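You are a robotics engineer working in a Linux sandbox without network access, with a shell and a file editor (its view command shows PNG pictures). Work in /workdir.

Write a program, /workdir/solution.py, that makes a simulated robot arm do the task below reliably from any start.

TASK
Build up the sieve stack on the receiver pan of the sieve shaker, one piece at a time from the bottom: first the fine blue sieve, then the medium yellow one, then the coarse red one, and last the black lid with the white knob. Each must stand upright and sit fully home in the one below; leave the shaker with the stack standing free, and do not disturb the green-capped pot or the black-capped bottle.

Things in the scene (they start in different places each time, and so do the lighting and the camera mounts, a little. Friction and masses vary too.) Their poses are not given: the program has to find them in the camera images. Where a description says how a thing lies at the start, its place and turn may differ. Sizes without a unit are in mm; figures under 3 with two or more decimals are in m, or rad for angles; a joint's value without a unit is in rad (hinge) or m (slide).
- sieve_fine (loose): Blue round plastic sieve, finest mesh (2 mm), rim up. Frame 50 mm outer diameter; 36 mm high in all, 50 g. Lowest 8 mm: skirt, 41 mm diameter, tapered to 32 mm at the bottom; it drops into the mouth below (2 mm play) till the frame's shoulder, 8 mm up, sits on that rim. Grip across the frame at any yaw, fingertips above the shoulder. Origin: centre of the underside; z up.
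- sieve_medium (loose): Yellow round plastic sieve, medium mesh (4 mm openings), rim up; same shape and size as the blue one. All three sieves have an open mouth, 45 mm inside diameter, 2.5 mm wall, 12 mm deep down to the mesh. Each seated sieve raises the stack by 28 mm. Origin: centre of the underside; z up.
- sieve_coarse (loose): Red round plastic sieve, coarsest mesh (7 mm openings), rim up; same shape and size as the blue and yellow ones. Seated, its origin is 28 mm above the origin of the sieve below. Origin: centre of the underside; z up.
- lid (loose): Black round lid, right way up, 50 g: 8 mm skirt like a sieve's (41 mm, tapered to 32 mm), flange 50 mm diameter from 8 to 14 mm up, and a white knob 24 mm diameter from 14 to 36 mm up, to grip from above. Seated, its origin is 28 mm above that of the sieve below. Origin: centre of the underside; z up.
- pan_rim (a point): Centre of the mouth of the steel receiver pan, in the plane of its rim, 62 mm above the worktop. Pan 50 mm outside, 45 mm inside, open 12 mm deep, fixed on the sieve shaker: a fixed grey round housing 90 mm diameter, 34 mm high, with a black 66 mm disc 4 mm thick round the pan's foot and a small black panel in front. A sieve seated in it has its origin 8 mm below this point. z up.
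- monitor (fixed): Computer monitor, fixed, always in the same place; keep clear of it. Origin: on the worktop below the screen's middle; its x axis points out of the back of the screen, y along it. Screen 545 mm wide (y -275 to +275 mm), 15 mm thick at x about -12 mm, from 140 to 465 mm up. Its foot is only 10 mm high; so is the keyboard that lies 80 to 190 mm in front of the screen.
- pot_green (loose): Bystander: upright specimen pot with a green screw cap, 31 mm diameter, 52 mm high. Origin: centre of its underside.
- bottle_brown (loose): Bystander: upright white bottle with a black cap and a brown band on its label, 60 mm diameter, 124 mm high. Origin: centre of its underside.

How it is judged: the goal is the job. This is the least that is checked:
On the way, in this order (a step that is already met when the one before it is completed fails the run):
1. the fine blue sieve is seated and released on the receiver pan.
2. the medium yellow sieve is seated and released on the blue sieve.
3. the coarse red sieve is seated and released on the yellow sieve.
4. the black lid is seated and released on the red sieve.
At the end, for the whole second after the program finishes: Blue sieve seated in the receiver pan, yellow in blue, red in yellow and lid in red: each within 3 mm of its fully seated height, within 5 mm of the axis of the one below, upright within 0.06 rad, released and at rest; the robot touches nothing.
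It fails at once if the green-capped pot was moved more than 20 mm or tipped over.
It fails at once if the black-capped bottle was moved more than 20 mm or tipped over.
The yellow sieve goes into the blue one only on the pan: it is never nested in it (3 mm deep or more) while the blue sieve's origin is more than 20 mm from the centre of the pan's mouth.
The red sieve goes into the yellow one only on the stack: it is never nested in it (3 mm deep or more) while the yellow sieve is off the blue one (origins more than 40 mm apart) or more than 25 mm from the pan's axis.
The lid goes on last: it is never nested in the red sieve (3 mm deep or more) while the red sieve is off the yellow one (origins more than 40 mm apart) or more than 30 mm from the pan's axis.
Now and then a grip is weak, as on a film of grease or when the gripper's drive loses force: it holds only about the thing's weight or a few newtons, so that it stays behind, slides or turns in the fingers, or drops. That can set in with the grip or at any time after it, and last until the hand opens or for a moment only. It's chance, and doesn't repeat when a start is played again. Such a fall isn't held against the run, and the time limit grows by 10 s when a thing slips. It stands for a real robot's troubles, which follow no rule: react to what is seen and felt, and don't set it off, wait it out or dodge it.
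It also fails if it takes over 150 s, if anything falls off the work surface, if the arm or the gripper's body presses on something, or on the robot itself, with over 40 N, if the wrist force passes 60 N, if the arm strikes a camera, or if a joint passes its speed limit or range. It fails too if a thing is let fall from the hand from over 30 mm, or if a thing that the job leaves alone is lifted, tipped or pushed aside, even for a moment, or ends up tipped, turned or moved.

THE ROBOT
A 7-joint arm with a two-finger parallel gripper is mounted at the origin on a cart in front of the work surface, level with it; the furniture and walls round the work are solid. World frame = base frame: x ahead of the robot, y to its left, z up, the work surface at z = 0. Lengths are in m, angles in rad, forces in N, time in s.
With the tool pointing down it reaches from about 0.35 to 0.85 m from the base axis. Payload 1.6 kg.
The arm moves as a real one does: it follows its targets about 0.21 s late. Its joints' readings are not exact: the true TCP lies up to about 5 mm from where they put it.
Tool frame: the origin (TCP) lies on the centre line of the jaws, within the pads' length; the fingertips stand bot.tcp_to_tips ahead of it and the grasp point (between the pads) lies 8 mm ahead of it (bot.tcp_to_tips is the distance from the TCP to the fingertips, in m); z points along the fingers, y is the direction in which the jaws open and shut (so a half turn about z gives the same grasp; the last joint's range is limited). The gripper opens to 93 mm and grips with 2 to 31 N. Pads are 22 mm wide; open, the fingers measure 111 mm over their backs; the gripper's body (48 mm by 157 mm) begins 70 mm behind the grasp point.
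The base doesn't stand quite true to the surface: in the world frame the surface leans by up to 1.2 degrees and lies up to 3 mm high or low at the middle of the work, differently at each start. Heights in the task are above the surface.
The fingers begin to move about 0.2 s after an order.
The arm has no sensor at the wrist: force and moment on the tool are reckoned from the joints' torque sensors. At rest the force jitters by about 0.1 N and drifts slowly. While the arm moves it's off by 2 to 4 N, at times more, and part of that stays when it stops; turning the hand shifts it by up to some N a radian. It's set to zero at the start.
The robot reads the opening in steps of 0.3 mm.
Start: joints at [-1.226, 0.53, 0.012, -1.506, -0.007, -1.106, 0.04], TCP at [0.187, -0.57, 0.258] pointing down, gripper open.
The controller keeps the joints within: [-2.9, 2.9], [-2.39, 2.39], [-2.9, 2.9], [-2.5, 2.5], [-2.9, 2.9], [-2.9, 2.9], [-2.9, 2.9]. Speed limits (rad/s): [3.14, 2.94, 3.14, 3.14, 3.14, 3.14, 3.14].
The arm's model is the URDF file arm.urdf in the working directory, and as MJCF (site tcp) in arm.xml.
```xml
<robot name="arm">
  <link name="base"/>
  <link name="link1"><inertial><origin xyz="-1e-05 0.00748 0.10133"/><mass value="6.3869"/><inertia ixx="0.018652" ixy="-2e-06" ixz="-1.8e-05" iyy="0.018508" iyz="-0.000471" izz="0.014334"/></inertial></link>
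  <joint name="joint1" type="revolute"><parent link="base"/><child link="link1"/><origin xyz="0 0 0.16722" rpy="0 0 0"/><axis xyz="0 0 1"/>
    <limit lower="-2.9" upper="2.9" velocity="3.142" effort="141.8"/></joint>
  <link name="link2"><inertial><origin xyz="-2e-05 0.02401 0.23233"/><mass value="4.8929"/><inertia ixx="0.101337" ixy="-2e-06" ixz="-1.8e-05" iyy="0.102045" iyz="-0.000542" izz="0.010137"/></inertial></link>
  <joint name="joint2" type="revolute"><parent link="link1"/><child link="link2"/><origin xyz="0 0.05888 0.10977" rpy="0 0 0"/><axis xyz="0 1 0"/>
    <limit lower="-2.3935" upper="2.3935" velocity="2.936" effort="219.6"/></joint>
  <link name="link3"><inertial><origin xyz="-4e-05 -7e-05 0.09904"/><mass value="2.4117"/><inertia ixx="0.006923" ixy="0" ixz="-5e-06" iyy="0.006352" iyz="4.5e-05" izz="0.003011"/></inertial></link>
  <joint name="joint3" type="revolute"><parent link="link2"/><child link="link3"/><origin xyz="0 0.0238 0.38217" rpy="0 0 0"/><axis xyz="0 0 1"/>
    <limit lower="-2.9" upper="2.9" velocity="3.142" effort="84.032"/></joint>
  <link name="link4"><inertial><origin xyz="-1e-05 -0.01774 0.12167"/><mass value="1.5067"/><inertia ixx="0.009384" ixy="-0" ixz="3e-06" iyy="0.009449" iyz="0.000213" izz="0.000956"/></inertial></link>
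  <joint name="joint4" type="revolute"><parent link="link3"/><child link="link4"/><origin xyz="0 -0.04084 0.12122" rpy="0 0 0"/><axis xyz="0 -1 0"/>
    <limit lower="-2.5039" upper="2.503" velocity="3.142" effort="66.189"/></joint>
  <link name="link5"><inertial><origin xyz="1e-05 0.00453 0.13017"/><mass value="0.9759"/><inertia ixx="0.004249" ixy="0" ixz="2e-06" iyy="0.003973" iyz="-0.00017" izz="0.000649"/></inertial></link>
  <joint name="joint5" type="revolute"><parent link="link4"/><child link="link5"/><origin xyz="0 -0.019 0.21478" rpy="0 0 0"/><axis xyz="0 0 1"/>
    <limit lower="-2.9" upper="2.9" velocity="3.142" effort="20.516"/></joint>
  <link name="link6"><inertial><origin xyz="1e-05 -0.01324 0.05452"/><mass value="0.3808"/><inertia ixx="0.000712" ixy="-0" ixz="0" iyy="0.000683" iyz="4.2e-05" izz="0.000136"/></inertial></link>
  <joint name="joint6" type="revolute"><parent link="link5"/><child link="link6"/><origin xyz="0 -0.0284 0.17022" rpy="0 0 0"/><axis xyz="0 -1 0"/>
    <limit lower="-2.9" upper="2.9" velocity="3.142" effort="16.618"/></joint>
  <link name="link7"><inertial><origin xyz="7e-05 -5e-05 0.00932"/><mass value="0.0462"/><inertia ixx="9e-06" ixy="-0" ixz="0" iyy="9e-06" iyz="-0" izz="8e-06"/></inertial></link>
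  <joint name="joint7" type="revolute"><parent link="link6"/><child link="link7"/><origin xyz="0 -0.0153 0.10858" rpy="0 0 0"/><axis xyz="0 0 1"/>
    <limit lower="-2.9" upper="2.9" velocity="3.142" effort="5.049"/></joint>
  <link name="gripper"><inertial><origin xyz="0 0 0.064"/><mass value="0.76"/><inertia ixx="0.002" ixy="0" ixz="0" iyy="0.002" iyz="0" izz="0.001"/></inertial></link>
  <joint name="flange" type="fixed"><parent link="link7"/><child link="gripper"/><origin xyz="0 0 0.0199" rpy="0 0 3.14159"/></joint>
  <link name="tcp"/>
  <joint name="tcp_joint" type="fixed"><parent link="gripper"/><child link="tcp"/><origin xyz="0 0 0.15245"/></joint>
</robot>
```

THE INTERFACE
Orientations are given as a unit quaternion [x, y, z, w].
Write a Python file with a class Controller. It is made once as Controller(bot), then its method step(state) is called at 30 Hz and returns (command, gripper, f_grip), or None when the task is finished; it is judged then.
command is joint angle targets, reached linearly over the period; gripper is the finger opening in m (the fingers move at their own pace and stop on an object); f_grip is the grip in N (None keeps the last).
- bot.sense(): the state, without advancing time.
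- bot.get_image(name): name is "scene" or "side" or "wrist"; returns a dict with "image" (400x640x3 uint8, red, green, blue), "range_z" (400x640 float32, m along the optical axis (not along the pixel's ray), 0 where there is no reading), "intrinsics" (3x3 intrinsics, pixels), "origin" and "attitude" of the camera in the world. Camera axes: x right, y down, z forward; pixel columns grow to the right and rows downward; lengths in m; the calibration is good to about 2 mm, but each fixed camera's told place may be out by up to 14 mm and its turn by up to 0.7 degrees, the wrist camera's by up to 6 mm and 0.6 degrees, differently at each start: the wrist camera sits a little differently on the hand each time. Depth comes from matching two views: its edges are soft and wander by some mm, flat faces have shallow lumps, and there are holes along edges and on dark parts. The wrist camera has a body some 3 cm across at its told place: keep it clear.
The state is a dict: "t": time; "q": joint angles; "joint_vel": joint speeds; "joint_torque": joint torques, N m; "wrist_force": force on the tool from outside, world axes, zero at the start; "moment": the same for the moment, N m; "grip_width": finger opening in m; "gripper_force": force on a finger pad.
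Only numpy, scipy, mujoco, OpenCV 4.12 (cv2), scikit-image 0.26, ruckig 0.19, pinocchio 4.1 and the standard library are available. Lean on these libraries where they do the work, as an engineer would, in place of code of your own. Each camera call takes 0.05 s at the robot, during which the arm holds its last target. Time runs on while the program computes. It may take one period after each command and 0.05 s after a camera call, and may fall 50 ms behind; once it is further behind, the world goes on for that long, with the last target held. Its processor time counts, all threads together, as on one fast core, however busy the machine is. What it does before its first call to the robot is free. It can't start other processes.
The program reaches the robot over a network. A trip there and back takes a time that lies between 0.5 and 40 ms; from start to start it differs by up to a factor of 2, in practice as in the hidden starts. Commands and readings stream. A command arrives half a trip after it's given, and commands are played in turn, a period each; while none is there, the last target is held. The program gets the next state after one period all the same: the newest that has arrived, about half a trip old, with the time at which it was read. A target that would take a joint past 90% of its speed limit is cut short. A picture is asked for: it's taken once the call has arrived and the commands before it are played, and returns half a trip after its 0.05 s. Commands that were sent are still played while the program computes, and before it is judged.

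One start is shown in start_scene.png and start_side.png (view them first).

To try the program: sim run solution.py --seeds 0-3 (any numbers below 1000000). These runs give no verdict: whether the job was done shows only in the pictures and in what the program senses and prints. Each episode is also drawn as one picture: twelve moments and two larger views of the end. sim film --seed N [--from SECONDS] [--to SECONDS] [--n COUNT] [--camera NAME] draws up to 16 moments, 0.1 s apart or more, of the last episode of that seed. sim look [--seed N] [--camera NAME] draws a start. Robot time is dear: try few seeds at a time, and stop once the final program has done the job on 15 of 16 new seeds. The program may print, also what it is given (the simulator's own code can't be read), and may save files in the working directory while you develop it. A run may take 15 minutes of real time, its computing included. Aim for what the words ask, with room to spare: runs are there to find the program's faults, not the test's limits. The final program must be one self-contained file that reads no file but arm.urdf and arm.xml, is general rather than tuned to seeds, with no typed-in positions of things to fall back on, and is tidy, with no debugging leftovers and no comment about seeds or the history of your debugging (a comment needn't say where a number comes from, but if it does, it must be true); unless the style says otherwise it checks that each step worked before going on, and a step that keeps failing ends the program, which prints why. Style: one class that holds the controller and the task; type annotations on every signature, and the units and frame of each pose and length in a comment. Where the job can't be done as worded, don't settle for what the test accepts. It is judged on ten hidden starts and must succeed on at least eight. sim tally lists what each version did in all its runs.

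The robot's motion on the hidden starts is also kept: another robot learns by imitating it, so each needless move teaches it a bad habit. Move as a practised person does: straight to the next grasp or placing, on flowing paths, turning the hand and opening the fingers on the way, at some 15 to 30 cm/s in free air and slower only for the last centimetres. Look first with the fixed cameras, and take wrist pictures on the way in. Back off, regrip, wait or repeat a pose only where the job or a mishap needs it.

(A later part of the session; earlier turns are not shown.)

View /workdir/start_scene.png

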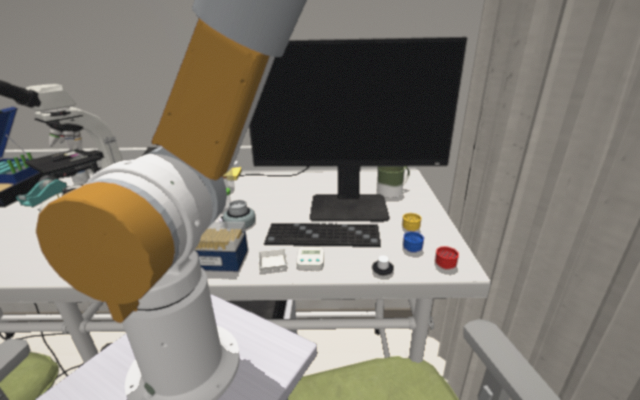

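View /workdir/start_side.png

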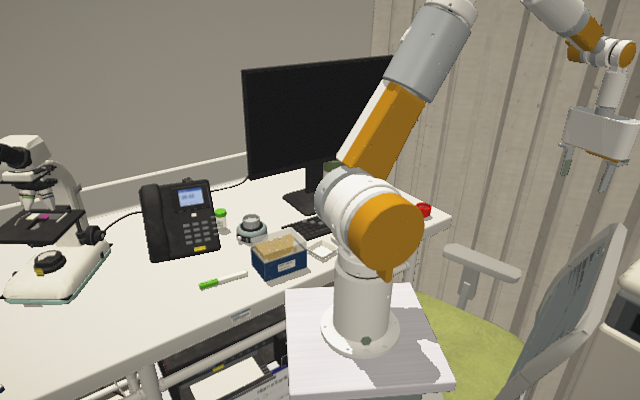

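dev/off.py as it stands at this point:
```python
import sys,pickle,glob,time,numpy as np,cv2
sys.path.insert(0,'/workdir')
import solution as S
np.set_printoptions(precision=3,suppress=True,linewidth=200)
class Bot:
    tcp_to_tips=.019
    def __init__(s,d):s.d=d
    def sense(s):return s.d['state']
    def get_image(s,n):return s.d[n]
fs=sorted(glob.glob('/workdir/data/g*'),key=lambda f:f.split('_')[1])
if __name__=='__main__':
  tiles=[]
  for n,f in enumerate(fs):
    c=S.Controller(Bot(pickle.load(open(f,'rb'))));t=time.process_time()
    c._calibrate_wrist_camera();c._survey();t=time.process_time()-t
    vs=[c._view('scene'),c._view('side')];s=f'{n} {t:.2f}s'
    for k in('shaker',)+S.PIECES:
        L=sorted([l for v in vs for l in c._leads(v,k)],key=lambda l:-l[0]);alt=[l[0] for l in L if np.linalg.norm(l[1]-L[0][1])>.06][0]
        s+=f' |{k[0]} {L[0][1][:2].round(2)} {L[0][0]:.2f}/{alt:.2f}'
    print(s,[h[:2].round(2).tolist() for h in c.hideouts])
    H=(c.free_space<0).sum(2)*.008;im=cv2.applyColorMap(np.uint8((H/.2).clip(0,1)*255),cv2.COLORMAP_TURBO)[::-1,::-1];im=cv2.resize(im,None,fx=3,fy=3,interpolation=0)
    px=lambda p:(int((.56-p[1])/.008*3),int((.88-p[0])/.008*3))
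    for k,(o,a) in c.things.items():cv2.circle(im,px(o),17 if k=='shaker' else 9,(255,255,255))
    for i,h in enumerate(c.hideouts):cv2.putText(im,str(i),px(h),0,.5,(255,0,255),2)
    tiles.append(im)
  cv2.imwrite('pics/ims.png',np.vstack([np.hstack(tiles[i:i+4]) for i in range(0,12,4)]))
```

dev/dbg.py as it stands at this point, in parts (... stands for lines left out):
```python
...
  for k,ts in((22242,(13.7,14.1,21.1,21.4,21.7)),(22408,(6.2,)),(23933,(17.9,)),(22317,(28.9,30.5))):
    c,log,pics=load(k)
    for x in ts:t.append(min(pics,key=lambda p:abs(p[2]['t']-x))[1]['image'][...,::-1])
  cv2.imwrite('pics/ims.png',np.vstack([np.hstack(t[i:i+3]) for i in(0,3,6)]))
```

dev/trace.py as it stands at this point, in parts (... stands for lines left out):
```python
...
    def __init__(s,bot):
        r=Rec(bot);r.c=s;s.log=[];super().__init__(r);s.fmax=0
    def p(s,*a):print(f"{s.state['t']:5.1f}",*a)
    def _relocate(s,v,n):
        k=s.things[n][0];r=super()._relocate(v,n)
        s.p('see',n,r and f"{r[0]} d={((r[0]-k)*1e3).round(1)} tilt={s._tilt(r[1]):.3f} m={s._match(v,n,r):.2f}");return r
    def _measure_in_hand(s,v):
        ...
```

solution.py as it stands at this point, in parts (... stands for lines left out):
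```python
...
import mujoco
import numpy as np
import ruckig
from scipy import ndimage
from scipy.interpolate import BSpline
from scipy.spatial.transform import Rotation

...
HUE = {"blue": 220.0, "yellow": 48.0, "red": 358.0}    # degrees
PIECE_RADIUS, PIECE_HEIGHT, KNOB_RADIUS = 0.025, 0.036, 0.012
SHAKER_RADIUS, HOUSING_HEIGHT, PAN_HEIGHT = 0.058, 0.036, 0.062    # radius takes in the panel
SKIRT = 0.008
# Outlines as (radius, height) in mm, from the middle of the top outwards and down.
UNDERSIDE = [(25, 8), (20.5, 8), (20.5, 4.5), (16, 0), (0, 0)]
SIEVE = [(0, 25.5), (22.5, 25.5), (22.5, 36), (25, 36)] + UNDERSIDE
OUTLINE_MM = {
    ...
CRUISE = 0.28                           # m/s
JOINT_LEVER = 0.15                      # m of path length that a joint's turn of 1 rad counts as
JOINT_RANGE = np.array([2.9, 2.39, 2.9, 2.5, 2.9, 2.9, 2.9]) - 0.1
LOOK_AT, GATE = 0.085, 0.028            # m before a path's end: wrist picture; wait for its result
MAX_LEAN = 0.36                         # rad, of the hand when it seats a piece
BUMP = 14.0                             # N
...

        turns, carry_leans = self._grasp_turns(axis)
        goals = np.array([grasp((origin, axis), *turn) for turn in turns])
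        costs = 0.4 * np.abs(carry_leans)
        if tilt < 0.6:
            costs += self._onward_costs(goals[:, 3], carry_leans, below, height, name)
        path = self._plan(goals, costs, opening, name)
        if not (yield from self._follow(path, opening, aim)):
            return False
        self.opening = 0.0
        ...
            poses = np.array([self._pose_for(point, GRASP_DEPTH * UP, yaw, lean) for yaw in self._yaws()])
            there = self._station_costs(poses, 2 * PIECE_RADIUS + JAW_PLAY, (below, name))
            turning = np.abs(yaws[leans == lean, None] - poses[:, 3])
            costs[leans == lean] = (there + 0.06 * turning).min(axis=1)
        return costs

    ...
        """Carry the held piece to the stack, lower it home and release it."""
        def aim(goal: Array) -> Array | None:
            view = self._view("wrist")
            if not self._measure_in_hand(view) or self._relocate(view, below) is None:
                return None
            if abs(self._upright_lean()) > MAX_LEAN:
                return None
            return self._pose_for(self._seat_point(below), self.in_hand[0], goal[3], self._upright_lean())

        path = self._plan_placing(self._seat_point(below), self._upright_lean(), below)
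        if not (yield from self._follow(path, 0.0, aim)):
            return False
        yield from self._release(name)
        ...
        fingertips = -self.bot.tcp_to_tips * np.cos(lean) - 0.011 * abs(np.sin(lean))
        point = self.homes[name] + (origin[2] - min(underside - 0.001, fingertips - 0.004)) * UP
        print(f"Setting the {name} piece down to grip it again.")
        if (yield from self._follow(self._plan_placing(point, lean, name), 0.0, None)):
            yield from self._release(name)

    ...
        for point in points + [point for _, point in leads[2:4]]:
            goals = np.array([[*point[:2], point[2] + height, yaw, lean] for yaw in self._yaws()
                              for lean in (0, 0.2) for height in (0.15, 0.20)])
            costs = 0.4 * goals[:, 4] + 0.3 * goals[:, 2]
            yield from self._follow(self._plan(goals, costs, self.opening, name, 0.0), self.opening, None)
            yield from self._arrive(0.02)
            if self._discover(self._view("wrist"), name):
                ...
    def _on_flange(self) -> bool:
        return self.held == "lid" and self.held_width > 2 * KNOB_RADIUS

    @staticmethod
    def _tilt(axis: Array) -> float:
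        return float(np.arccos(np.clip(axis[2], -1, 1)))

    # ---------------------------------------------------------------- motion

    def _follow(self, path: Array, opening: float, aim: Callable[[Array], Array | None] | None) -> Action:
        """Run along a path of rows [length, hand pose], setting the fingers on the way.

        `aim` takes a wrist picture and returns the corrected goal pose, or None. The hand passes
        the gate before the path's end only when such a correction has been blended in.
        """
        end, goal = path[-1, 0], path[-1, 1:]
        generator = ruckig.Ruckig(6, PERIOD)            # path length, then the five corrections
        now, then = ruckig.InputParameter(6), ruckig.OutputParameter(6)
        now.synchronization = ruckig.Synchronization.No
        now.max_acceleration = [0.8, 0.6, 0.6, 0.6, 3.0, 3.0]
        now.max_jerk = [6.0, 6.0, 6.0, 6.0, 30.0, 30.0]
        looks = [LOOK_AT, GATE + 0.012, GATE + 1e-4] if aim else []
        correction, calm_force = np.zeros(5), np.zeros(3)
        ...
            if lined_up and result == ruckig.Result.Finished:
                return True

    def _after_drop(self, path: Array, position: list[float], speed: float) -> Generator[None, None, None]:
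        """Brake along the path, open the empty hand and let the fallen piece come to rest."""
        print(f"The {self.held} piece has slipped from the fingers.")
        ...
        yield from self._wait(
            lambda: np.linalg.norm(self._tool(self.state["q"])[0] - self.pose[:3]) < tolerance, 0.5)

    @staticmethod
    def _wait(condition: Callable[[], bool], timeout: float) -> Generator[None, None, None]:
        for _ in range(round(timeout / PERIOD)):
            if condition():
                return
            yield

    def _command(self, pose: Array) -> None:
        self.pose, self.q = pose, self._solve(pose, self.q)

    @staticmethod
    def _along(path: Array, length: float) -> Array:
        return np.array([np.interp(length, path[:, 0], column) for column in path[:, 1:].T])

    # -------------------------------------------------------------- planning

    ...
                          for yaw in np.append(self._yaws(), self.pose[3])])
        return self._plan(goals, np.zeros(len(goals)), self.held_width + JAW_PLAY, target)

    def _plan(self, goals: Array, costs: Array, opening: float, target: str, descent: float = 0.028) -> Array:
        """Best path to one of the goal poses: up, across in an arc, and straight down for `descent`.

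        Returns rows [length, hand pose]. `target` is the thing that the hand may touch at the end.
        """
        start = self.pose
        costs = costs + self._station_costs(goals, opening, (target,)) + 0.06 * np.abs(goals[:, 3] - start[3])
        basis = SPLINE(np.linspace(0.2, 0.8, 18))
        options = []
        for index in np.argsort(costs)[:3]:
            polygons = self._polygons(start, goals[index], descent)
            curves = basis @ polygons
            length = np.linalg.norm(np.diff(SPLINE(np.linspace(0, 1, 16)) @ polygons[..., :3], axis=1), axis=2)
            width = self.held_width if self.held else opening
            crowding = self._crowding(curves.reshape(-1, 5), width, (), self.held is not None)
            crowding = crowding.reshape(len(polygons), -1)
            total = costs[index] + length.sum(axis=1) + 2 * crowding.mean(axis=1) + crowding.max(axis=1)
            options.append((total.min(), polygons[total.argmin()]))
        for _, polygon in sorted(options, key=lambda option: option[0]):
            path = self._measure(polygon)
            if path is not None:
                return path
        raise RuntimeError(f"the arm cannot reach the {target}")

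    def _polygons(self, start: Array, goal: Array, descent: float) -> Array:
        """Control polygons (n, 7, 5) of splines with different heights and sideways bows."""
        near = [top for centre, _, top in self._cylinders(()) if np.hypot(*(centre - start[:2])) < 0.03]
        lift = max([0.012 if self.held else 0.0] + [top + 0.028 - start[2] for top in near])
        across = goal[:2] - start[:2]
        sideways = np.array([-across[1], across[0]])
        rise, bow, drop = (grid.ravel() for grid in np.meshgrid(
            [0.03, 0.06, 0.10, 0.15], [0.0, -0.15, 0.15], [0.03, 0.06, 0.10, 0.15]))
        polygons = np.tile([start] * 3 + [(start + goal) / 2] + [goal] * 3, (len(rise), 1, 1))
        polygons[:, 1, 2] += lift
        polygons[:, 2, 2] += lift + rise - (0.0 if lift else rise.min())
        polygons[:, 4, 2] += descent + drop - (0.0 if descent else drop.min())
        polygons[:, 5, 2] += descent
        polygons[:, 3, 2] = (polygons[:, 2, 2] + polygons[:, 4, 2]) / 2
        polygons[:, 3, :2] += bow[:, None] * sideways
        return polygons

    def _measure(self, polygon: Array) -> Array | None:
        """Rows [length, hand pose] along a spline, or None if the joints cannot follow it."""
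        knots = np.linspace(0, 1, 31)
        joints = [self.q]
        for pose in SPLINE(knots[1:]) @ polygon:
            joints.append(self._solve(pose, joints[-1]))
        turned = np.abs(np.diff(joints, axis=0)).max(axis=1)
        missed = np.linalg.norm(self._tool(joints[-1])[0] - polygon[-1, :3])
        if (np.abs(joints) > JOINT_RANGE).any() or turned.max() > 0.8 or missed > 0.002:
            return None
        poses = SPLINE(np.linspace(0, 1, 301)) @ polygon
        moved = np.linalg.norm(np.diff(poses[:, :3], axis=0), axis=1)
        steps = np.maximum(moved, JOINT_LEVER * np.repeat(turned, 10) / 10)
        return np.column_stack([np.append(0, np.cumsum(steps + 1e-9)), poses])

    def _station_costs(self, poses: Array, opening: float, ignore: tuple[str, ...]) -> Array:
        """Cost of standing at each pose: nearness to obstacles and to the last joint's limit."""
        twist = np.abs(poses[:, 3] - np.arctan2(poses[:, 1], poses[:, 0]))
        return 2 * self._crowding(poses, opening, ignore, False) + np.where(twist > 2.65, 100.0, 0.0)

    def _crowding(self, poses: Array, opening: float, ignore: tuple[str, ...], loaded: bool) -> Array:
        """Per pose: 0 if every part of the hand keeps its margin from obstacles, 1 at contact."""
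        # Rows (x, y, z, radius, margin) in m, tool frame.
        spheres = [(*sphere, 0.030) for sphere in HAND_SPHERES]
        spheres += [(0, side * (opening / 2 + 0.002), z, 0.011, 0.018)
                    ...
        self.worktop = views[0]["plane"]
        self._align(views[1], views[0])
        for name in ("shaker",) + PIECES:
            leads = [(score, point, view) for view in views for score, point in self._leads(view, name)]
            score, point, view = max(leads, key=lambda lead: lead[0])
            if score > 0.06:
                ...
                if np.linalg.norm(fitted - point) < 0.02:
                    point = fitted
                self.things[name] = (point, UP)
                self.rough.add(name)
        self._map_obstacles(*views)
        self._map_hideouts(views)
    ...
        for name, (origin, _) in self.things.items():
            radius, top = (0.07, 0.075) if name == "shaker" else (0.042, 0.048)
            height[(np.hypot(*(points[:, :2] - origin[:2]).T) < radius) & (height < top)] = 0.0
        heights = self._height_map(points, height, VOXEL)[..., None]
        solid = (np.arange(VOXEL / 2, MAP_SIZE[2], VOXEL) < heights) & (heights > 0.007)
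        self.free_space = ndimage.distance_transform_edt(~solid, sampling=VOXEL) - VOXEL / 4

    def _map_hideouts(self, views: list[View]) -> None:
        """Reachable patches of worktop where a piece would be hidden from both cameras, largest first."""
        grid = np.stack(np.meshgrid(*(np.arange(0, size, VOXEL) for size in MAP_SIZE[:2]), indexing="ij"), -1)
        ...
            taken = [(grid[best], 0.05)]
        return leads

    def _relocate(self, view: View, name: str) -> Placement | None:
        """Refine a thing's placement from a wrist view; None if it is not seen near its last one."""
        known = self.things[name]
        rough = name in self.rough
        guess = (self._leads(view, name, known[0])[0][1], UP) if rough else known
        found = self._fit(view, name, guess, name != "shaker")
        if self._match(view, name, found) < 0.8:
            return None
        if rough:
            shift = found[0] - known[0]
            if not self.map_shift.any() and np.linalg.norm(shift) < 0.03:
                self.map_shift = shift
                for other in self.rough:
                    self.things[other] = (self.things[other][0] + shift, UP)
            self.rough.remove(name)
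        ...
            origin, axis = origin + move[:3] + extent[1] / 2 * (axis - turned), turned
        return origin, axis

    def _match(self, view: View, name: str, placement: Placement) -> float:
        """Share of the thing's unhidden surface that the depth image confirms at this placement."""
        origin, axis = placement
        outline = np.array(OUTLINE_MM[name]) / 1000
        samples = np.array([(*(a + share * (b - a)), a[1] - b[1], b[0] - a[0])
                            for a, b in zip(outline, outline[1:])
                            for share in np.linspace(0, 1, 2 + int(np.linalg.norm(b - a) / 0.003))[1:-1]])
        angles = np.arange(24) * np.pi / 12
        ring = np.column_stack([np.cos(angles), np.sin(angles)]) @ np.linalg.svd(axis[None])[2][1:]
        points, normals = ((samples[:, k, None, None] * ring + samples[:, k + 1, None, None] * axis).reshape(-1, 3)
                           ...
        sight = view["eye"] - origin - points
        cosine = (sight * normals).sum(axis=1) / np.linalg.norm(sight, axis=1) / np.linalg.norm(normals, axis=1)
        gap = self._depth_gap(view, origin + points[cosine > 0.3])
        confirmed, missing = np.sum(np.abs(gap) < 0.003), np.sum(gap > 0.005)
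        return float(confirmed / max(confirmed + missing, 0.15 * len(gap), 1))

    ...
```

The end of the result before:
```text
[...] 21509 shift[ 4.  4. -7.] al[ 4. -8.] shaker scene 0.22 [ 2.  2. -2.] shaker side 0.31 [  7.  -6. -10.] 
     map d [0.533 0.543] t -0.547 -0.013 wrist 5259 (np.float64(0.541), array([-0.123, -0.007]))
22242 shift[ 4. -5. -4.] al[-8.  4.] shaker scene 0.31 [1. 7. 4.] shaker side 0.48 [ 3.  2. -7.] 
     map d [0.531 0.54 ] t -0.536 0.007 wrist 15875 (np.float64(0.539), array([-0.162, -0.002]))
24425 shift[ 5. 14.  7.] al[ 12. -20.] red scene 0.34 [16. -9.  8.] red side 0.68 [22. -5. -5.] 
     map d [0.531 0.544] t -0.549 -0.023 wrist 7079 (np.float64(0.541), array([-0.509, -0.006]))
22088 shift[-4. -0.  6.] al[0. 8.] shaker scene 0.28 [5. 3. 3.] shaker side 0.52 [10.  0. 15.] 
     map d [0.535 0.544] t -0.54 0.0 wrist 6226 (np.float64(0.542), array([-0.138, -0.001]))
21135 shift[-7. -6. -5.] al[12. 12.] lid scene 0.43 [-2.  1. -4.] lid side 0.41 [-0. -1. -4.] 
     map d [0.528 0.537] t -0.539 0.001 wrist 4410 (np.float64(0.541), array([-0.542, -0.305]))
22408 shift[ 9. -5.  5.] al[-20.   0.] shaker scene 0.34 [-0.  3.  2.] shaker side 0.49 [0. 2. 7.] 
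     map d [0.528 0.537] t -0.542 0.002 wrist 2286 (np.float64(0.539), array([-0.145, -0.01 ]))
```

```bash
cd /workdir; python - <<'E'
s=open('solution.py').read()
def rep(a,b,n=1):
    global s
    assert s.count(a)>=1,a
    s=s.replace(a,b)
def between(a,b,new):
    global s
    i=s.index(a);j=s.index(b,i);s=s[:i]+new+s[j:]
rep("from scipy import ndimage\n","from scipy import ndimage, optimize\n")
rep("SKIRT = 0.008\n","SKIRT = 0.008\nSCREEN_WIDTH, SCREEN_THICKNESS = 0.545, 0.015\n")
between("LOOK_AT, GATE","MAX_LEAN",'''# Distances (m) before a path's end at which wrist pictures may be taken.
PICK_LOOKS, SEAT_LOOKS = (0.085, 0.042, 0.028), (0.085, 0.034, 0.020)
''')
between("SPLINE =","\n# Maps",'''TURN_COST, LEAN_COST = 0.06, 0.4        # m of detour that is worth 1 rad less
SPLINE = BSpline(np.r_[0, 0, np.linspace(0, 1, 7), 1, 1], np.eye(8), 2)
CROSSING = SPLINE(np.linspace(1 / 6, 5 / 6, 28))    # samples between the two vertical ends
''')
rep("0.4 * np.abs(carry_leans)","LEAN_COST * np.abs(carry_leans)");rep("0.06 * turning","TURN_COST * turning");rep("0.4 * goals[:, 4]","LEAN_COST * goals[:, 4]")
between("    def _plan(self","    def _measure(self",'''    def _plan(self, goals: Array, costs: Array, opening: float, target: str, descent: float = 0.028) -> Array:
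        """Best path to one of the goal poses: up, across in an arc, and straight down for `descent`.

        Returns rows [length, hand pose]. `target` is the thing that the hand may touch at the end.
        """
        width = self.held_width if self.held else opening
        costs = (costs + self._station_costs(goals, opening, (target,))
                 + TURN_COST * np.abs(goals[:, 3] - self.pose[3]))
        best_cost, best_path, tried = np.inf, None, []
        for index in np.argsort(costs):
            goal = goals[index]
            if costs[index] > min(best_cost - 0.02, 50) or (len(tried) >= 4 and best_path is not None):
                break
            if any(abs(goal[3] - other[3]) < 0.4 and abs(goal[4] - other[4]) < 0.05 for other in tried):
                continue
            tried.append(goal)
            polygon, detour = self._shape(goal, width, descent)
            if costs[index] + detour < best_cost and (path := self._measure(polygon)) is not None:
                best_cost, best_path = costs[index] + detour, path
        if best_path is None or best_cost > 6:
            raise RuntimeError(f"there is no clear way to the {target}")
        return best_path

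    def _shape(self, goal: Array, width: float, descent: float) -> tuple[Array, float]:
        """The spline's control polygon to this goal pose, and its cost beyond the plain arc's (m)."""
        start = self.pose
        under = [top for centre, _, top in self._cylinders(()) if np.hypot(*(centre - start[:2])) < 0.05]
        lift = max([0.012 if self.held else 0.0] + [top + 0.028 - start[2] for top in under])
        plain = np.array([start] * 4 + [goal] * 4)
        plain[:, 2] += [0, lift, lift + 0.03 * (lift > 0), 0, 0, descent + 0.03 * (descent > 0), descent, 0]

        def polygons(bends: Array) -> Array:
            """Rows of `bends`: extra height at both ends, then offsets of the two middle poses (m)."""
            result = np.tile(plain, (len(bends), 1, 1))
            result[:, [2, 5], 2] += bends[:, :2]
            result[:, 3:5] = np.array([[0.7, 0.3], [0.3, 0.7]]) @ result[:, [2, 5]]
            result[:, 3:5] += bends[:, 2:].reshape(-1, 2, 5) / [1, 1, 1, TURN_COST, LEAN_COST]
            return result

        def cost(bends: Array) -> Array:
            curves = (CROSSING @ polygons(bends)).reshape(-1, 5)
            crowding = self._crowding(curves, width, (), self.held is not None).reshape(len(bends), -1)
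            return (0.7 * bends[:, :2].sum(axis=1) + 6 * (bends ** 2).sum(axis=1)
                    + 4 * crowding.mean(axis=1) + 2 * crowding.max(axis=1))

        def cost_and_slope(bend: Array) -> tuple[float, Array]:
            values = cost(np.vstack([bend, bend + 0.001 * np.eye(12)]))
            return values[0], (values[1:] - values[0]) / 0.001

        inward = -0.08 * (start[:2] + goal[:2]) / np.hypot(*(start[:2] + goal[:2]))
        seeds = np.array([[rise, drop, *first * inward, 0, 0, 0, *second * inward, 0, 0, 0]
                          for rise, drop in ((0, 0), (0.06, 0), (0, 0.06), (0.06, 0.06))
                          for first, second in ((0, 0), (1, 0), (0, 1), (1, 1))])
        values = cost(seeds)
        bend, value = seeds[values.argmin()], values.min()
        if value > 0.02:
            bounds = [(0, 0.2)] * 2 + [(-0.2, 0.2), (-0.2, 0.2), (0, 0.15), (-0.1, 0.1), (-0.1, 0.1)] * 2
            result = optimize.minimize(cost_and_slope, bend, jac=True, bounds=bounds, method="L-BFGS-B",
                                       options={"maxfun": 20, "maxls": 6, "ftol": 1e-3})
            if result.fun < value:
                bend, value = result.x, result.fun
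        return polygons(bend[None])[0], float(value)

''')
rep("seeds = np","trials = np");rep("cost(seeds)","cost(trials)");rep("seeds[values","trials[values")
# looks
between("    def _follow(","    def _after_drop",'''    def _follow(self, path: Array, opening: float, aim: Callable[[Array], Array | None] | None = None,
                looks: tuple[float, ...] = ()) -> Action:
        """Run along a path of rows [length, hand pose], setting the fingers on the way.

        At the distances `looks` before the end, `aim` takes a wrist picture and returns the
        corrected goal pose or None, until one confirms the goal. The last distance is a gate,
        which the hand passes only when it is lined up with a confirmed goal.
        """
        end, goal = path[-1, 0], path[-1, 1:]
        gate = max(0.0, end - min(looks, default=0.03))
        generator = ruckig.Ruckig(6, PERIOD)            # path length, then the five corrections
        now, then = ruckig.InputParameter(6), ruckig.OutputParameter(6)
        now.synchronization = ruckig.Synchronization.No
        now.max_acceleration = [0.8, 0.6, 0.6, 0.6, 3.0, 3.0]
        now.max_jerk = [6.0, 6.0, 6.0, 6.0, 30.0, 30.0]
        correction, calm_force = np.zeros(5), np.array(self.state["wrist_force"])
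        while True:
            done, offset = now.current_position[0], np.array(now.current_position[1:])
            if looks and end - done <= looks[0] + 1e-4:
                looks = looks[1:]
                if not looks:
                    yield from self._arrive(0.004)
                aimed = aim(goal + correction)
                change = np.inf if aimed is None else np.linalg.norm((aimed - goal - correction)[:3])
                if change < 0.05:
                    correction = aimed - goal
                if change < 0.012 and (self.held is None or len(looks) < 2):
                    looks = ()
                elif not looks:
                    print("The wrist camera does not confirm the goal.")
                    return False
            lined_up = not looks and np.abs((correction - offset) * [1, 1, 1, 0.1, 0.1]).max() < 0.003
            speed = min(CRUISE, 0.09 + 2.5 * done, 0.035 + 2.2 * (end - done))
            now.max_velocity = [speed, 0.1, 0.1, 0.1, 0.6, 0.6]
            now.target_position = [end if lined_up else gate, *correction]
            result = generator.update(now, then)
            then.pass_to_input(now)
            self._command(self._along(path, then.new_position[0]) + then.new_position[1:])
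            if done > min(0.05, end / 3):
                self.opening = opening
            yield
            if self.held and self.state["grip_width"] < self.held_width - 0.008:
                yield from self._after_drop(path, now.current_position, now.current_velocity[0])
                return False
            if done < gate:
                calm_force += 0.1 * (self.state["wrist_force"] - calm_force)
            if done > 0.03 and np.linalg.norm(self.state["wrist_force"] - calm_force) > BUMP:
                yield from self._after_bump(path, now.current_position)
                return False
            if lined_up and result == ruckig.Result.Finished:
                return True

    def _after_bump(self, path: Array, position: list[float]) -> Generator[None, None, None]:
        """Go back along the path from where the lagging arm is, away from what it has met."""
        print("The hand has met something.")
        actual = self._tool(self.state["q"])[0] - position[1:4]
        reached = min(position[0], path[np.linalg.norm(path[:, 1:4] - actual, axis=1).argmin(), 0])
        for share in np.sin(np.linspace(0, np.pi / 2, 12)):
            self._command(self._along(path, reached - 0.025 * share) + position[1:])
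            yield

''')
rep("self._follow(path, opening, aim)","self._follow(path, opening, aim, PICK_LOOKS)")
rep('''        if not (yield from self._follow(path, 0.0, aim)):''','''        if not (yield from self._follow(path, 0.0, aim, SEAT_LOOKS[0 if below in self.rough else 1:])):''')
rep("0.0, None))","0.0))");rep("self.opening, None)","self.opening)")
rep('''            if not self._measure_in_hand(view) or self._relocate(view, below) is None:
                return None
            if abs(self._upright_lean()) > MAX_LEAN:
                return None
''','''            if not self._measure_in_hand(view) or abs(self._upright_lean()) > MAX_LEAN:
                return None
            if self._relocate(view, below, False) is None:
                return None
''')
rep("def _relocate(self, view: View, name: str)","def _relocate(self, view: View, name: str, may_tilt: bool = True)")
between('''        """Refine a thing's placement from a wrist view''',"        if rough:",'''        """Refine a thing's placement from a wrist view; None if it is not seen near its last one.

        A stack that the held piece hides keeps the placement that an earlier wrist view gave it.
        """
        known = self.things[name]
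        rough = name in self.rough
        guess = self._leads(view, name, known[0])[0][1] if rough else known[0]
        found = self._fit(view, name, (guess, known[1] if may_tilt else UP), may_tilt)
        if self._match(view, name, found) < 0.8:
            unrefuted = not rough and not may_tilt and self._evidence(view, name, known)[1] < 0.05
            return known if unrefuted else None
''')
rep('''    def _match(self, view: View, name: str, placement: Placement) -> float:
        """Share of the thing's unhidden surface that the depth image confirms at this placement."""
''','''    def _match(self, view: View, name: str, placement: Placement) -> float:
        """Share of the thing's unhidden surface that is found in place; low if little is unhidden."""
        confirmed, missing = self._evidence(view, name, placement)
        return confirmed / max(confirmed + missing, 0.2)

    def _evidence(self, view: View, name: str, placement: Placement) -> tuple[float, float]:
        """Shares of the surface facing the camera that the depth image confirms, and sees through."""
''')
between("        confirmed, missing = np.sum","\n    @staticmethod\n    def _depth_gap",'''        return float(np.mean(np.abs(gap) < 0.003)), float(np.mean(gap > 0.005))
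''')
# survey
between("            leads = [(score, point, view)","                self.rough.add",'''            leads = [(trust * score, point, view) for trust, view in zip((1.0, 0.5), views)
                     for score, point in self._leads(view, name)]
            score, point, view = max(leads, key=lambda lead: lead[0])
            if score > (0.025 if name == "lid" else 0.11):
                fitted = self._fit(view, name, (point, UP), False)[0]
                xy = (fitted if np.linalg.norm(fitted - point) < 0.02 else point)[:2]
                self.things[name] = (np.append(xy, self.worktop @ [*xy, 1]), UP)
''')
between("        heights = self._height_map(points, height, VOXEL)","        solid =",'''        behind = points - scene["eye"]
        behind *= 0.012 / np.hypot(behind[:, :1], behind[:, 1:2])    # allow for the unseen backs
        screen = self._screen(scene)
        points = np.vstack([points[:, :2], (points + behind)[:, :2], screen])
        height = np.concatenate([height, height, np.full(len(screen), MAP_SIZE[2])])
        heights = self._height_map(points, height, VOXEL)[..., None]
''')
rep('''    def _map_hideouts(''','''    @staticmethod
    def _screen(view: View) -> Array:
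        """Points (x, y) under the monitor's screen, both its ends extended by the width not seen."""
        points = view["points"][view["smooth"] & (view["height"] > 0.2) & (view["hsv"][:, 2] < 0.2), :2][::5]
        if len(points) < 200:
            raise RuntimeError("the monitor cannot be found")
        along, middle = cv2.fitLine(np.float32(points), cv2.DIST_WELSCH, 0.005, 0.001, 0.001).reshape(2, 2)
        back = np.array([-along[1], along[0]])
        back *= np.sign(back @ (middle - view["eye"][:2]))
        first, last = np.percentile((points[np.abs((points - middle) @ back) < 0.01] - middle) @ along, [0.1, 99.9])
        lengths = np.arange(min(first, last - SCREEN_WIDTH), max(last, first + SCREEN_WIDTH) + CELL, CELL)
        return np.vstack([middle + depth * back + lengths[:, None] * along
                          for depth in np.linspace(0, SCREEN_THICKNESS, 4)])

    def _map_hideouts(''')
open('solution.py','w').write(s)
E
sed -i 's/def _relocate(s,v,n):/def _relocate(s,v,n,*a):/; s/super()._relocate(v,n)/super()._relocate(v,n,*a)/' dev/trace.py
cat > dev/plans.py <<'E'
from off import *
class C(S.Controller):
    def _follow(s,path,opening,aim=None,looks=()):
        for r in path[::4]:s._command(r[1:])
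        s._command(path[-1,1:]);s.paths.append((path,s.held));return True;yield
    def _plan(s,g,c,o,t,*a):
        t0=time.process_time();r=super()._plan(g,c,o,t,*a);t0=time.process_time()-t0
        cr=s._crowding(r[50:250:3,1:],s.held_width if s.held else o,(),bool(s.held))
        s.out+=f' |{t[0]} L{r[-1,0]:.2f} y{r[-1,4]:+.1f} l{r[-1,5]:.1f} c{s._crowding(r[-1:,1:],o,(t,),False)[0]:.2f}/{cr.max():.2f} {t0*1e3:.0f}'.replace('0.','.')
        s.state['grip_width']=.024 if t=='lid' else .05;s.state['gripper_force']=15;return r
    def _relocate(s,v,n,*a):return s.things[n]
    def _view(s,n):return super()._view(n) if n!='wrist' else None
tiles=[]
for n,f in enumerate(fs):
    c=C(Bot(pickle.load(open(f,'rb'))));c.out='';c.paths=[]
    c._survey();sc=c._screen(c._view('scene'));t=sc@[-.469,.883];th=dict(c.things)
    H=(c.free_space<0).sum(2)*.008;im=cv2.applyColorMap(np.uint8((H/.2).clip(0,1)*255),cv2.COLORMAP_TURBO)[::-1,::-1];im=cv2.resize(im,None,fx=3,fy=3,interpolation=0)
    px=lambda p:(int((.56-p[1])/.008*3),int((.88-p[0])/.008*3))
    for k,(o,a) in c.things.items():cv2.circle(im,px(o),17 if k=='shaker' else 9,(255,255,255))
    c._survey=lambda:0
    while c.step(c.state) is not None:pass
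    print(n,f'{t.min():.3f} {t.max():.3f}',c.out)
    for p,h in c.paths:cv2.polylines(im,[np.int32([px(q[1:3]) for q in p])],False,(255,0,255) if h else (255,255,0))
    cv2.putText(im,str(n),(5,320),0,.7,(255,255,255));tiles.append(im)
cv2.imwrite('pics/ims.png',np.vstack([np.hstack(tiles[i:i+4]) for i in range(8,28,4)]))
E
python dev/plans.py | grep -v complete
```

View /workdir/pics/ims.png

```text
0 -0.553 0.007  |b L.51 y-1.5 l.1 c.00/.00 6 |s L.26 y-2.0 l.1 c.00/.00 5 |y L.32 y-2.3 l.1 c.00/.00 6 |b L.31 y-2.3 l.1 c.00/.00 5 |r L.59 y-2.0 l.1 c.00/.00 6 |y L.58 y-2.0 l.1 c.00/.00 5 |l L.31 y-2.0 l.1 c.00/.00 75 |r L.30 y-2.0 l.1 c.00/.00 133
1 -0.569 -0.005  |b L.55 y-1.2 l.0 c.00/.72 103 |s L.52 y-1.2 l.0 c.00/.00 9 |y L.65 y-1.2 l.0 c.00/.00 112 |b L.64 y-1.2 l.0 c.00/.00 146 |r L.60 y-1.2 l.0 c.00/.00 18 |y L.60 y-1.2 l.0 c.00/.00 20 |l L.69 y-1.2 l.0 c.00/.00 30 |r L.68 y-1.2 l.0 c.00/.00 17
2 -0.551 0.013  |b L.58 y-1.2 l.0 c.00/.52 405 |s L.67 y-1.2 l.0 c.00/.00 110 |y L.49 y-1.2 l.0 c.00/.00 30 |b L.49 y-1.2 l.0 c.00/.00 17 |r L.65 y-2.0 l.2 c.01/.01 324 |y L.63 y-2.0 l.2 c.00/.01 96 |l L.65 y-2.0 l.0 c.00/.00 18 |r L.64 y-2.0 l.0 c.00/.00 17
3 -0.573 -0.009  |b L.49 y-1.2 l.0 c.00/.00 6 |s L.24 y-1.2 l.0 c.00/.00 5 |y L.32 y-.0 l.0 c.00/.00 127 |b L.24 y-.0 l.0 c.00/.00 191 |r L.29 y+.1 l.0 c.01/.00 28 |y L.29 y-.0 l.0 c.00/.00 164 |l L.54 y-.5 l.0 c.00/.00 177 |r L.54 y-.5 l-.0 c.00/.00 239
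4 -0.562 0.010  |b L.58 y-2.7 l.1 c.00/.45 173 |s L.22 y-2.7 l.1 c.00/.00 82 |y L.29 y-2.7 l.1 c.00/.00 14 |b L.29 y-2.7 l.1 c.00/.00 13 |r L.59 y-2.1 l.1 c.00/.00 14 |y L.58 y-2.1 l.1 c.00/.00 13 |l L.36 y-2.1 l.1 c.00/.01 22 |r L.37 y-2.1 l.1 c.00/.00 80
5 -0.563 0.009  |b L.55 y-1.2 l.0 c.00/.39 126 |s L.28 y-1.2 l.0 c.00/.00 13 |y L.26 y-.5 l.0 c.00/.00 55 |b L.24 y-.5 l-.0 c.00/.00 133 |r L.58 y-.5 l.0 c.02/.00 115 |y L.58 y-.5 l-.0 c.00/.00 113 |l L.33 y-.5 l.0 c.00/.00 122 |r L.34 y-.5 l-.0 c.00/.00 60
6 -0.567 0.001  |b L.50 y-1.2 l.0 c.00/.00 56 |s L.70 y-1.2 l.0 c.00/.00 256 |y L.60 y-1.2 l.0 c.00/.00 117 |b L.59 y-1.2 l.0 c.00/.00 159 |r L.53 y-2.0 l.0 c.00/.00 30 |y L.53 y-2.0 l.0 c.00/.00 29 |l L.61 y-2.0 l.0 c.00/.00 18 |r L.61 y-2.0 l.0 c.00/.00 17
7 -0.565 -0.001  |b L.52 y-1.1 l.0 c.00/.00 6 |s L.54 y-.9 l.0 c.01/.00 49 |y L.68 y-1.4 l.0 c.00/.00 82 |b L.68 y-.9 l.0 c.00/.00 210 |r L.62 y-.5 l.0 c.00/.00 145 |y L.62 y-.8 l-.0 c.00/.00 80 |l L.59 y-.8 l.0 c.00/.00 127 |r L.59 y-.8 l.0 c.00/.00 118
8 -0.574 0.010  |b L.50 y-1.2 l.0 c.00/.00 6 |s L.24 y-1.2 l.0 c.00/.00 5 |y L.25 y-1.2 l.0 c.00/.00 48 |b L.26 y-1.2 l.0 c.00/.00 225 |r L.66 y+3.1 l.1 c.27/.00 413 |y L.61 y+2.1 l.1 c.00/.01 141 |l L.31 y+2.1 l.0 c.00/.00 144 |r L.32 y+2.1 l.0 c.00/.00 95
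9 -0.565 -0.001  |b L.52 y-1.2 l.2 c.00/.00 114 |s L.28 y-2.4 l.2 c.00/.00 30 |y L.30 y-2.4 l.2 c.00/.00 18 |b L.30 y-2.4 l.2 c.00/.00 17 |r L.59 y-2.1 l.2 c.06/.01 18 |y L.58 y-2.4 l.2 c.00/.01 17 |l L.34 y-2.4 l.2 c.00/.00 56 |r L.35 y-2.4 l.2 c.00/.00 110
10 -0.586 -0.002  |b L.61 y-1.2 l.0 c.00/1.05 144 |s L.24 y-1.2 l.0 c.00/.00 5 |y L.30 y-.2 l.0 c.00/.00 6 |b L.30 y-.2 l.0 c.00/.00 6 |r L.28 y-.2 l.0 c.00/.00 77 |y L.31 y-.2 l.0 c.00/.00 40 |l L.63 y-.2 l.0 c.00/.00 14 |r L.62 y-.2 l.0 c.00/.00 13
11 -0.571 0.009  |b L.54 y-1.1 l.0 c.00/.00 6 |s L.52 y-1.1 l.0 c.00/.00 33 |y L.60 y-1.1 l.0 c.00/.00 72 |b L.60 y-1.1 l.0 c.00/.00 72 |r L.61 y-1.1 l.0 c.00/.00 273 |y L.60 y-1.1 l.0 c.00/.00 267 |l L.71 y-1.1 l.0 c.00/.00 205 |r L.68 y-.6 l.0 c.00/.00 305
12 -0.562 0.002  |b L.56 y-1.8 l.0 c.00/.00 7 |s L.47 y-1.8 l.0 c.00/.00 5 |y L.61 y-1.4 l.0 c.00/.00 6 |b L.60 y-1.4 l.0 c.00/.00 6 |r L.66 y-1.4 l.0 c.00/.00 6 |y L.66 y-1.4 l.0 c.00/.00 111 |l L.59 y-1.4 l.0 c.00/.00 22 |r L.58 y-1.4 l.0 c.00/.00 22
13 -0.571 0.009  |b L.49 y-.2 l.1 c.00/.00 158 |s L.65 y+2.7 l.1 c.03/.00 177 |y L.54 y+2.1 l.1 c.00/.00 161 |b L.53 y+2.7 l.1 c.00/.00 100 |r L.68 y+.7 l.1 c.00/.00 314 |y L.67 y+3.1 l.1 c.00/.00 385 |l L.58 y+2.2 l.1 c.00/.00 81 |r L.57 y+2.7 l.1 c.00/.00 191
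14 -0.548 0.016  |b L.56 y-1.1 l.0 c.00/.52 209 |s L.64 y-.9 l.0 c.00/.00 240 |y L.59 y-.9 l.0 c.00/.00 95 |b L.59 y-.9 l.0 c.00/.00 179 |r L.52 y-1.4 l.0 c.01/.00 115 |y L.52 y-.9 l.0 c.00/.00 112 |l L.65 y-2.6 l.3 c.00/.00 286 |r L.63 y-2.0 l.3 c.00/.15 573
15 -0.576 -0.008  |b L.53 y-2.4 l.2 c.00/.00 6 |s L.34 y-2.6 l.2 c.00/.00 5 |y L.26 y-2.6 l.2 c.00/.00 6 |b L.27 y-2.6 l.2 c.00/.00 40 |r L.63 y-2.0 l.3 c.10/.05 115 |y L.62 y-2.4 l.3 c.00/.05 158 |l L.34 y-2.4 l.2 c.00/.00 18 |r L.36 y-2.6 l.2 c.00/.00 94
16 -0.555 0.009  |b L.53 y-1.5 l.0 c.00/.00 6 |s L.28 y-2.0 l-.0 c.00/.00 5 |y L.26 y-1.8 l.0 c.00/.00 6 |b L.26 y-2.0 l.0 c.00/.00 22 |r L.25 y-2.0 l.0 c.00/.00 6 |y L.31 y-2.0 l.0 c.00/.00 19 |l L.57 y-2.1 l.3 c.00/.00 46 |r L.56 y-2.1 l.3 c.00/.00 106
17 -0.563 0.005  |b L.52 y-1.2 l.0 c.00/.15 428 |s L.69 y-.8 l.0 c.00/.00 163 |y L.49 y-.0 l.0 c.02/.00 113 |b L.48 y-.6 l.0 c.00/.01 29 |r L.65 y-2.0 l.3 c.00/.00 79 |y L.62 y-2.0 l.3 c.00/.00 94 |l L.58 y-1.5 l.0 c.00/.00 18 |r L.58 y-.8 l-.0 c.00/.00 97
18 -0.577 -0.005  |b L.56 y-1.1 l.0 c.00/.00 6 |s L.62 y-1.1 l.0 c.03/.03 135 |y L.55 y-1.1 l.0 c.00/.03 401 |b L.55 y-1.1 l.0 c.03/.03 141 |r L.69 y-2.7 l.3 c.00/.03 354 |y L.69 y+2.1 l.3 c.00/.29 574 |l L.69 y+2.1 l.0 c.00/.00 159 |r L.69 y+2.7 l.0 c.00/.00 334
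19 -0.548 0.016  |b L.50 y-1.2 l.0 c.00/.46 166 |s L.63 y-.9 l.0 c.00/.00 122 |y L.63 y-2.6 l.1 c.00/.00 234 |b L.60 y-2.0 l.1 c.00/.00 19 |r L.65 y-2.0 l.1 c.00/.00 30 |y L.64 y-2.0 l.1 c.00/.00 29 |l L.52 y-2.0 l.1 c.00/.00 18 |r L.52 y-2.0 l.1 c.00/.00 17
20 -0.571 0.001  |b L.54 y-2.1 l.0 c.00/.00 6 |s L.46 y-2.1 l.0 c.00/.00 5 |y L.55 y-2.1 l.0 c.00/.00 6 |b L.54 y-2.1 l.0 c.00/.00 5 |r L.65 y-3.0 l.0 c.00/.00 6 |y L.64 y-2.1 l.0 c.00/.00 5 |l L.57 y-2.1 l.0 c.00/.00 6 |r L.56 y-2.1 l.0 c.00/.00 5
21 -0.580 -0.000  |b L.53 y-1.5 l.0 c.00/.00 52 |s L.22 y-1.7 l-.0 c.00/.00 130 |y L.24 y-1.8 l.0 c.00/.00 110 |b L.25 y-1.8 l.0 c.00/.00 61 |r L.31 y-2.3 l.0 c.00/.00 205 |y L.31 y-2.3 l.0 c.00/.00 142 |l L.57 y-2.1 l.0 c.00/.00 30 |r L.57 y-2.1 l.0 c.00/.00 17
22 -0.574 0.010  |b L.57 y-1.8 l.0 c.00/.09 183 |s L.66 y-1.8 l.0 c.00/.00 17 |y L.68 y-1.8 l.0 c.00/.00 31 |b L.67 y-1.8 l.0 c.00/.00 157 |r L.57 y-1.4 l.0 c.00/.00 30 |y L.56 y-1.4 l.0 c.00/.00 96 |l L.52 y-1.4 l.0 c.00/.00 18 |r L.52 y-1.4 l.0 c.00/.00 17
23 -0.557 0.007  |b L.58 y-1.1 l.2 c.00/.26 155 |s L.32 y-2.6 l.2 c.00/.00 7 |y L.31 y-2.6 l.2 c.00/.00 6 |b L.31 y-2.6 l.2 c.00/.00 5 |r L.76 y+3.0 l.2 c.00/.00 442 |y L.74 y-2.6 l.2 c.00/.00 255 |l L.36 y-2.6 l.2 c.00/.00 30 |r L.37 y-2.6 l.2 c.00/.00 112
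24 -0.547 0.017  |b L.48 y-1.2 l.1 c.00/.01 454 |s L.68 y+2.5 l.1 c.05/.03 143 |y L.56 y+1.5 l.1 c.11/.03 623 |b L.55 y+2.7 l.1 c.00/.00 176 |r L.53 y+2.2 l.1 c.00/.00 110 |y L.53 y+2.7 l.1 c.00/.00 112 |l L.57 y+2.2 l.1 c.00/.00 144 |r L.57 y+2.7 l.1 c.00/.00 131
25 -0.573 -0.009  |b L.49 y-1.5 l.0 c.00/.00 7 |s L.28 y-2.0 l-.0 c.01/.01 5 |y L.31 y-2.1 l.0 c.00/.01 6 |b L.31 y-2.1 l.0 c.00/.00 5 |r L.24 y-2.1 l.0 c.00/.00 6 |y L.27 y-2.6 l.0 c.00/.00 141 |l L.63 y-2.0 l.0 c.01/.00 18 |r L.62 y-2.1 l.0 c.00/.00 18
26 -0.559 0.021  |b L.56 y-2.4 l.1 c.00/.00 6 |s L.33 y-2.4 l.1 c.00/.00 5 |y L.25 y-2.4 l.1 c.00/.00 6 |b L.26 y-2.4 l.1 c.00/.00 45 |r L.65 y-2.0 l.2 c.01/.00 82 |y L.64 y-2.1 l.2 c.00/.00 127 |l L.32 y-2.3 l.1 c.00/.00 30 |r L.34 y-2.3 l.1 c.00/.00 142
27 -0.561 0.007  |b L.48 y-1.7 l.0 c.00/.00 103 |s L.70 y-1.4 l-.0 c.00/.00 240 |y L.66 y-1.4 l.0 c.00/.00 108 |b L.65 y-1.4 l.0 c.00/.00 111 |r L.56 y-1.4 l.0 c.00/.00 94 |y L.55 y-1.4 l.0 c.00/.00 84 |l L.70 y-2.4 l.2 c.01/.01 226 |r L.67 y-2.0 l.2 c.00/.01 97
```

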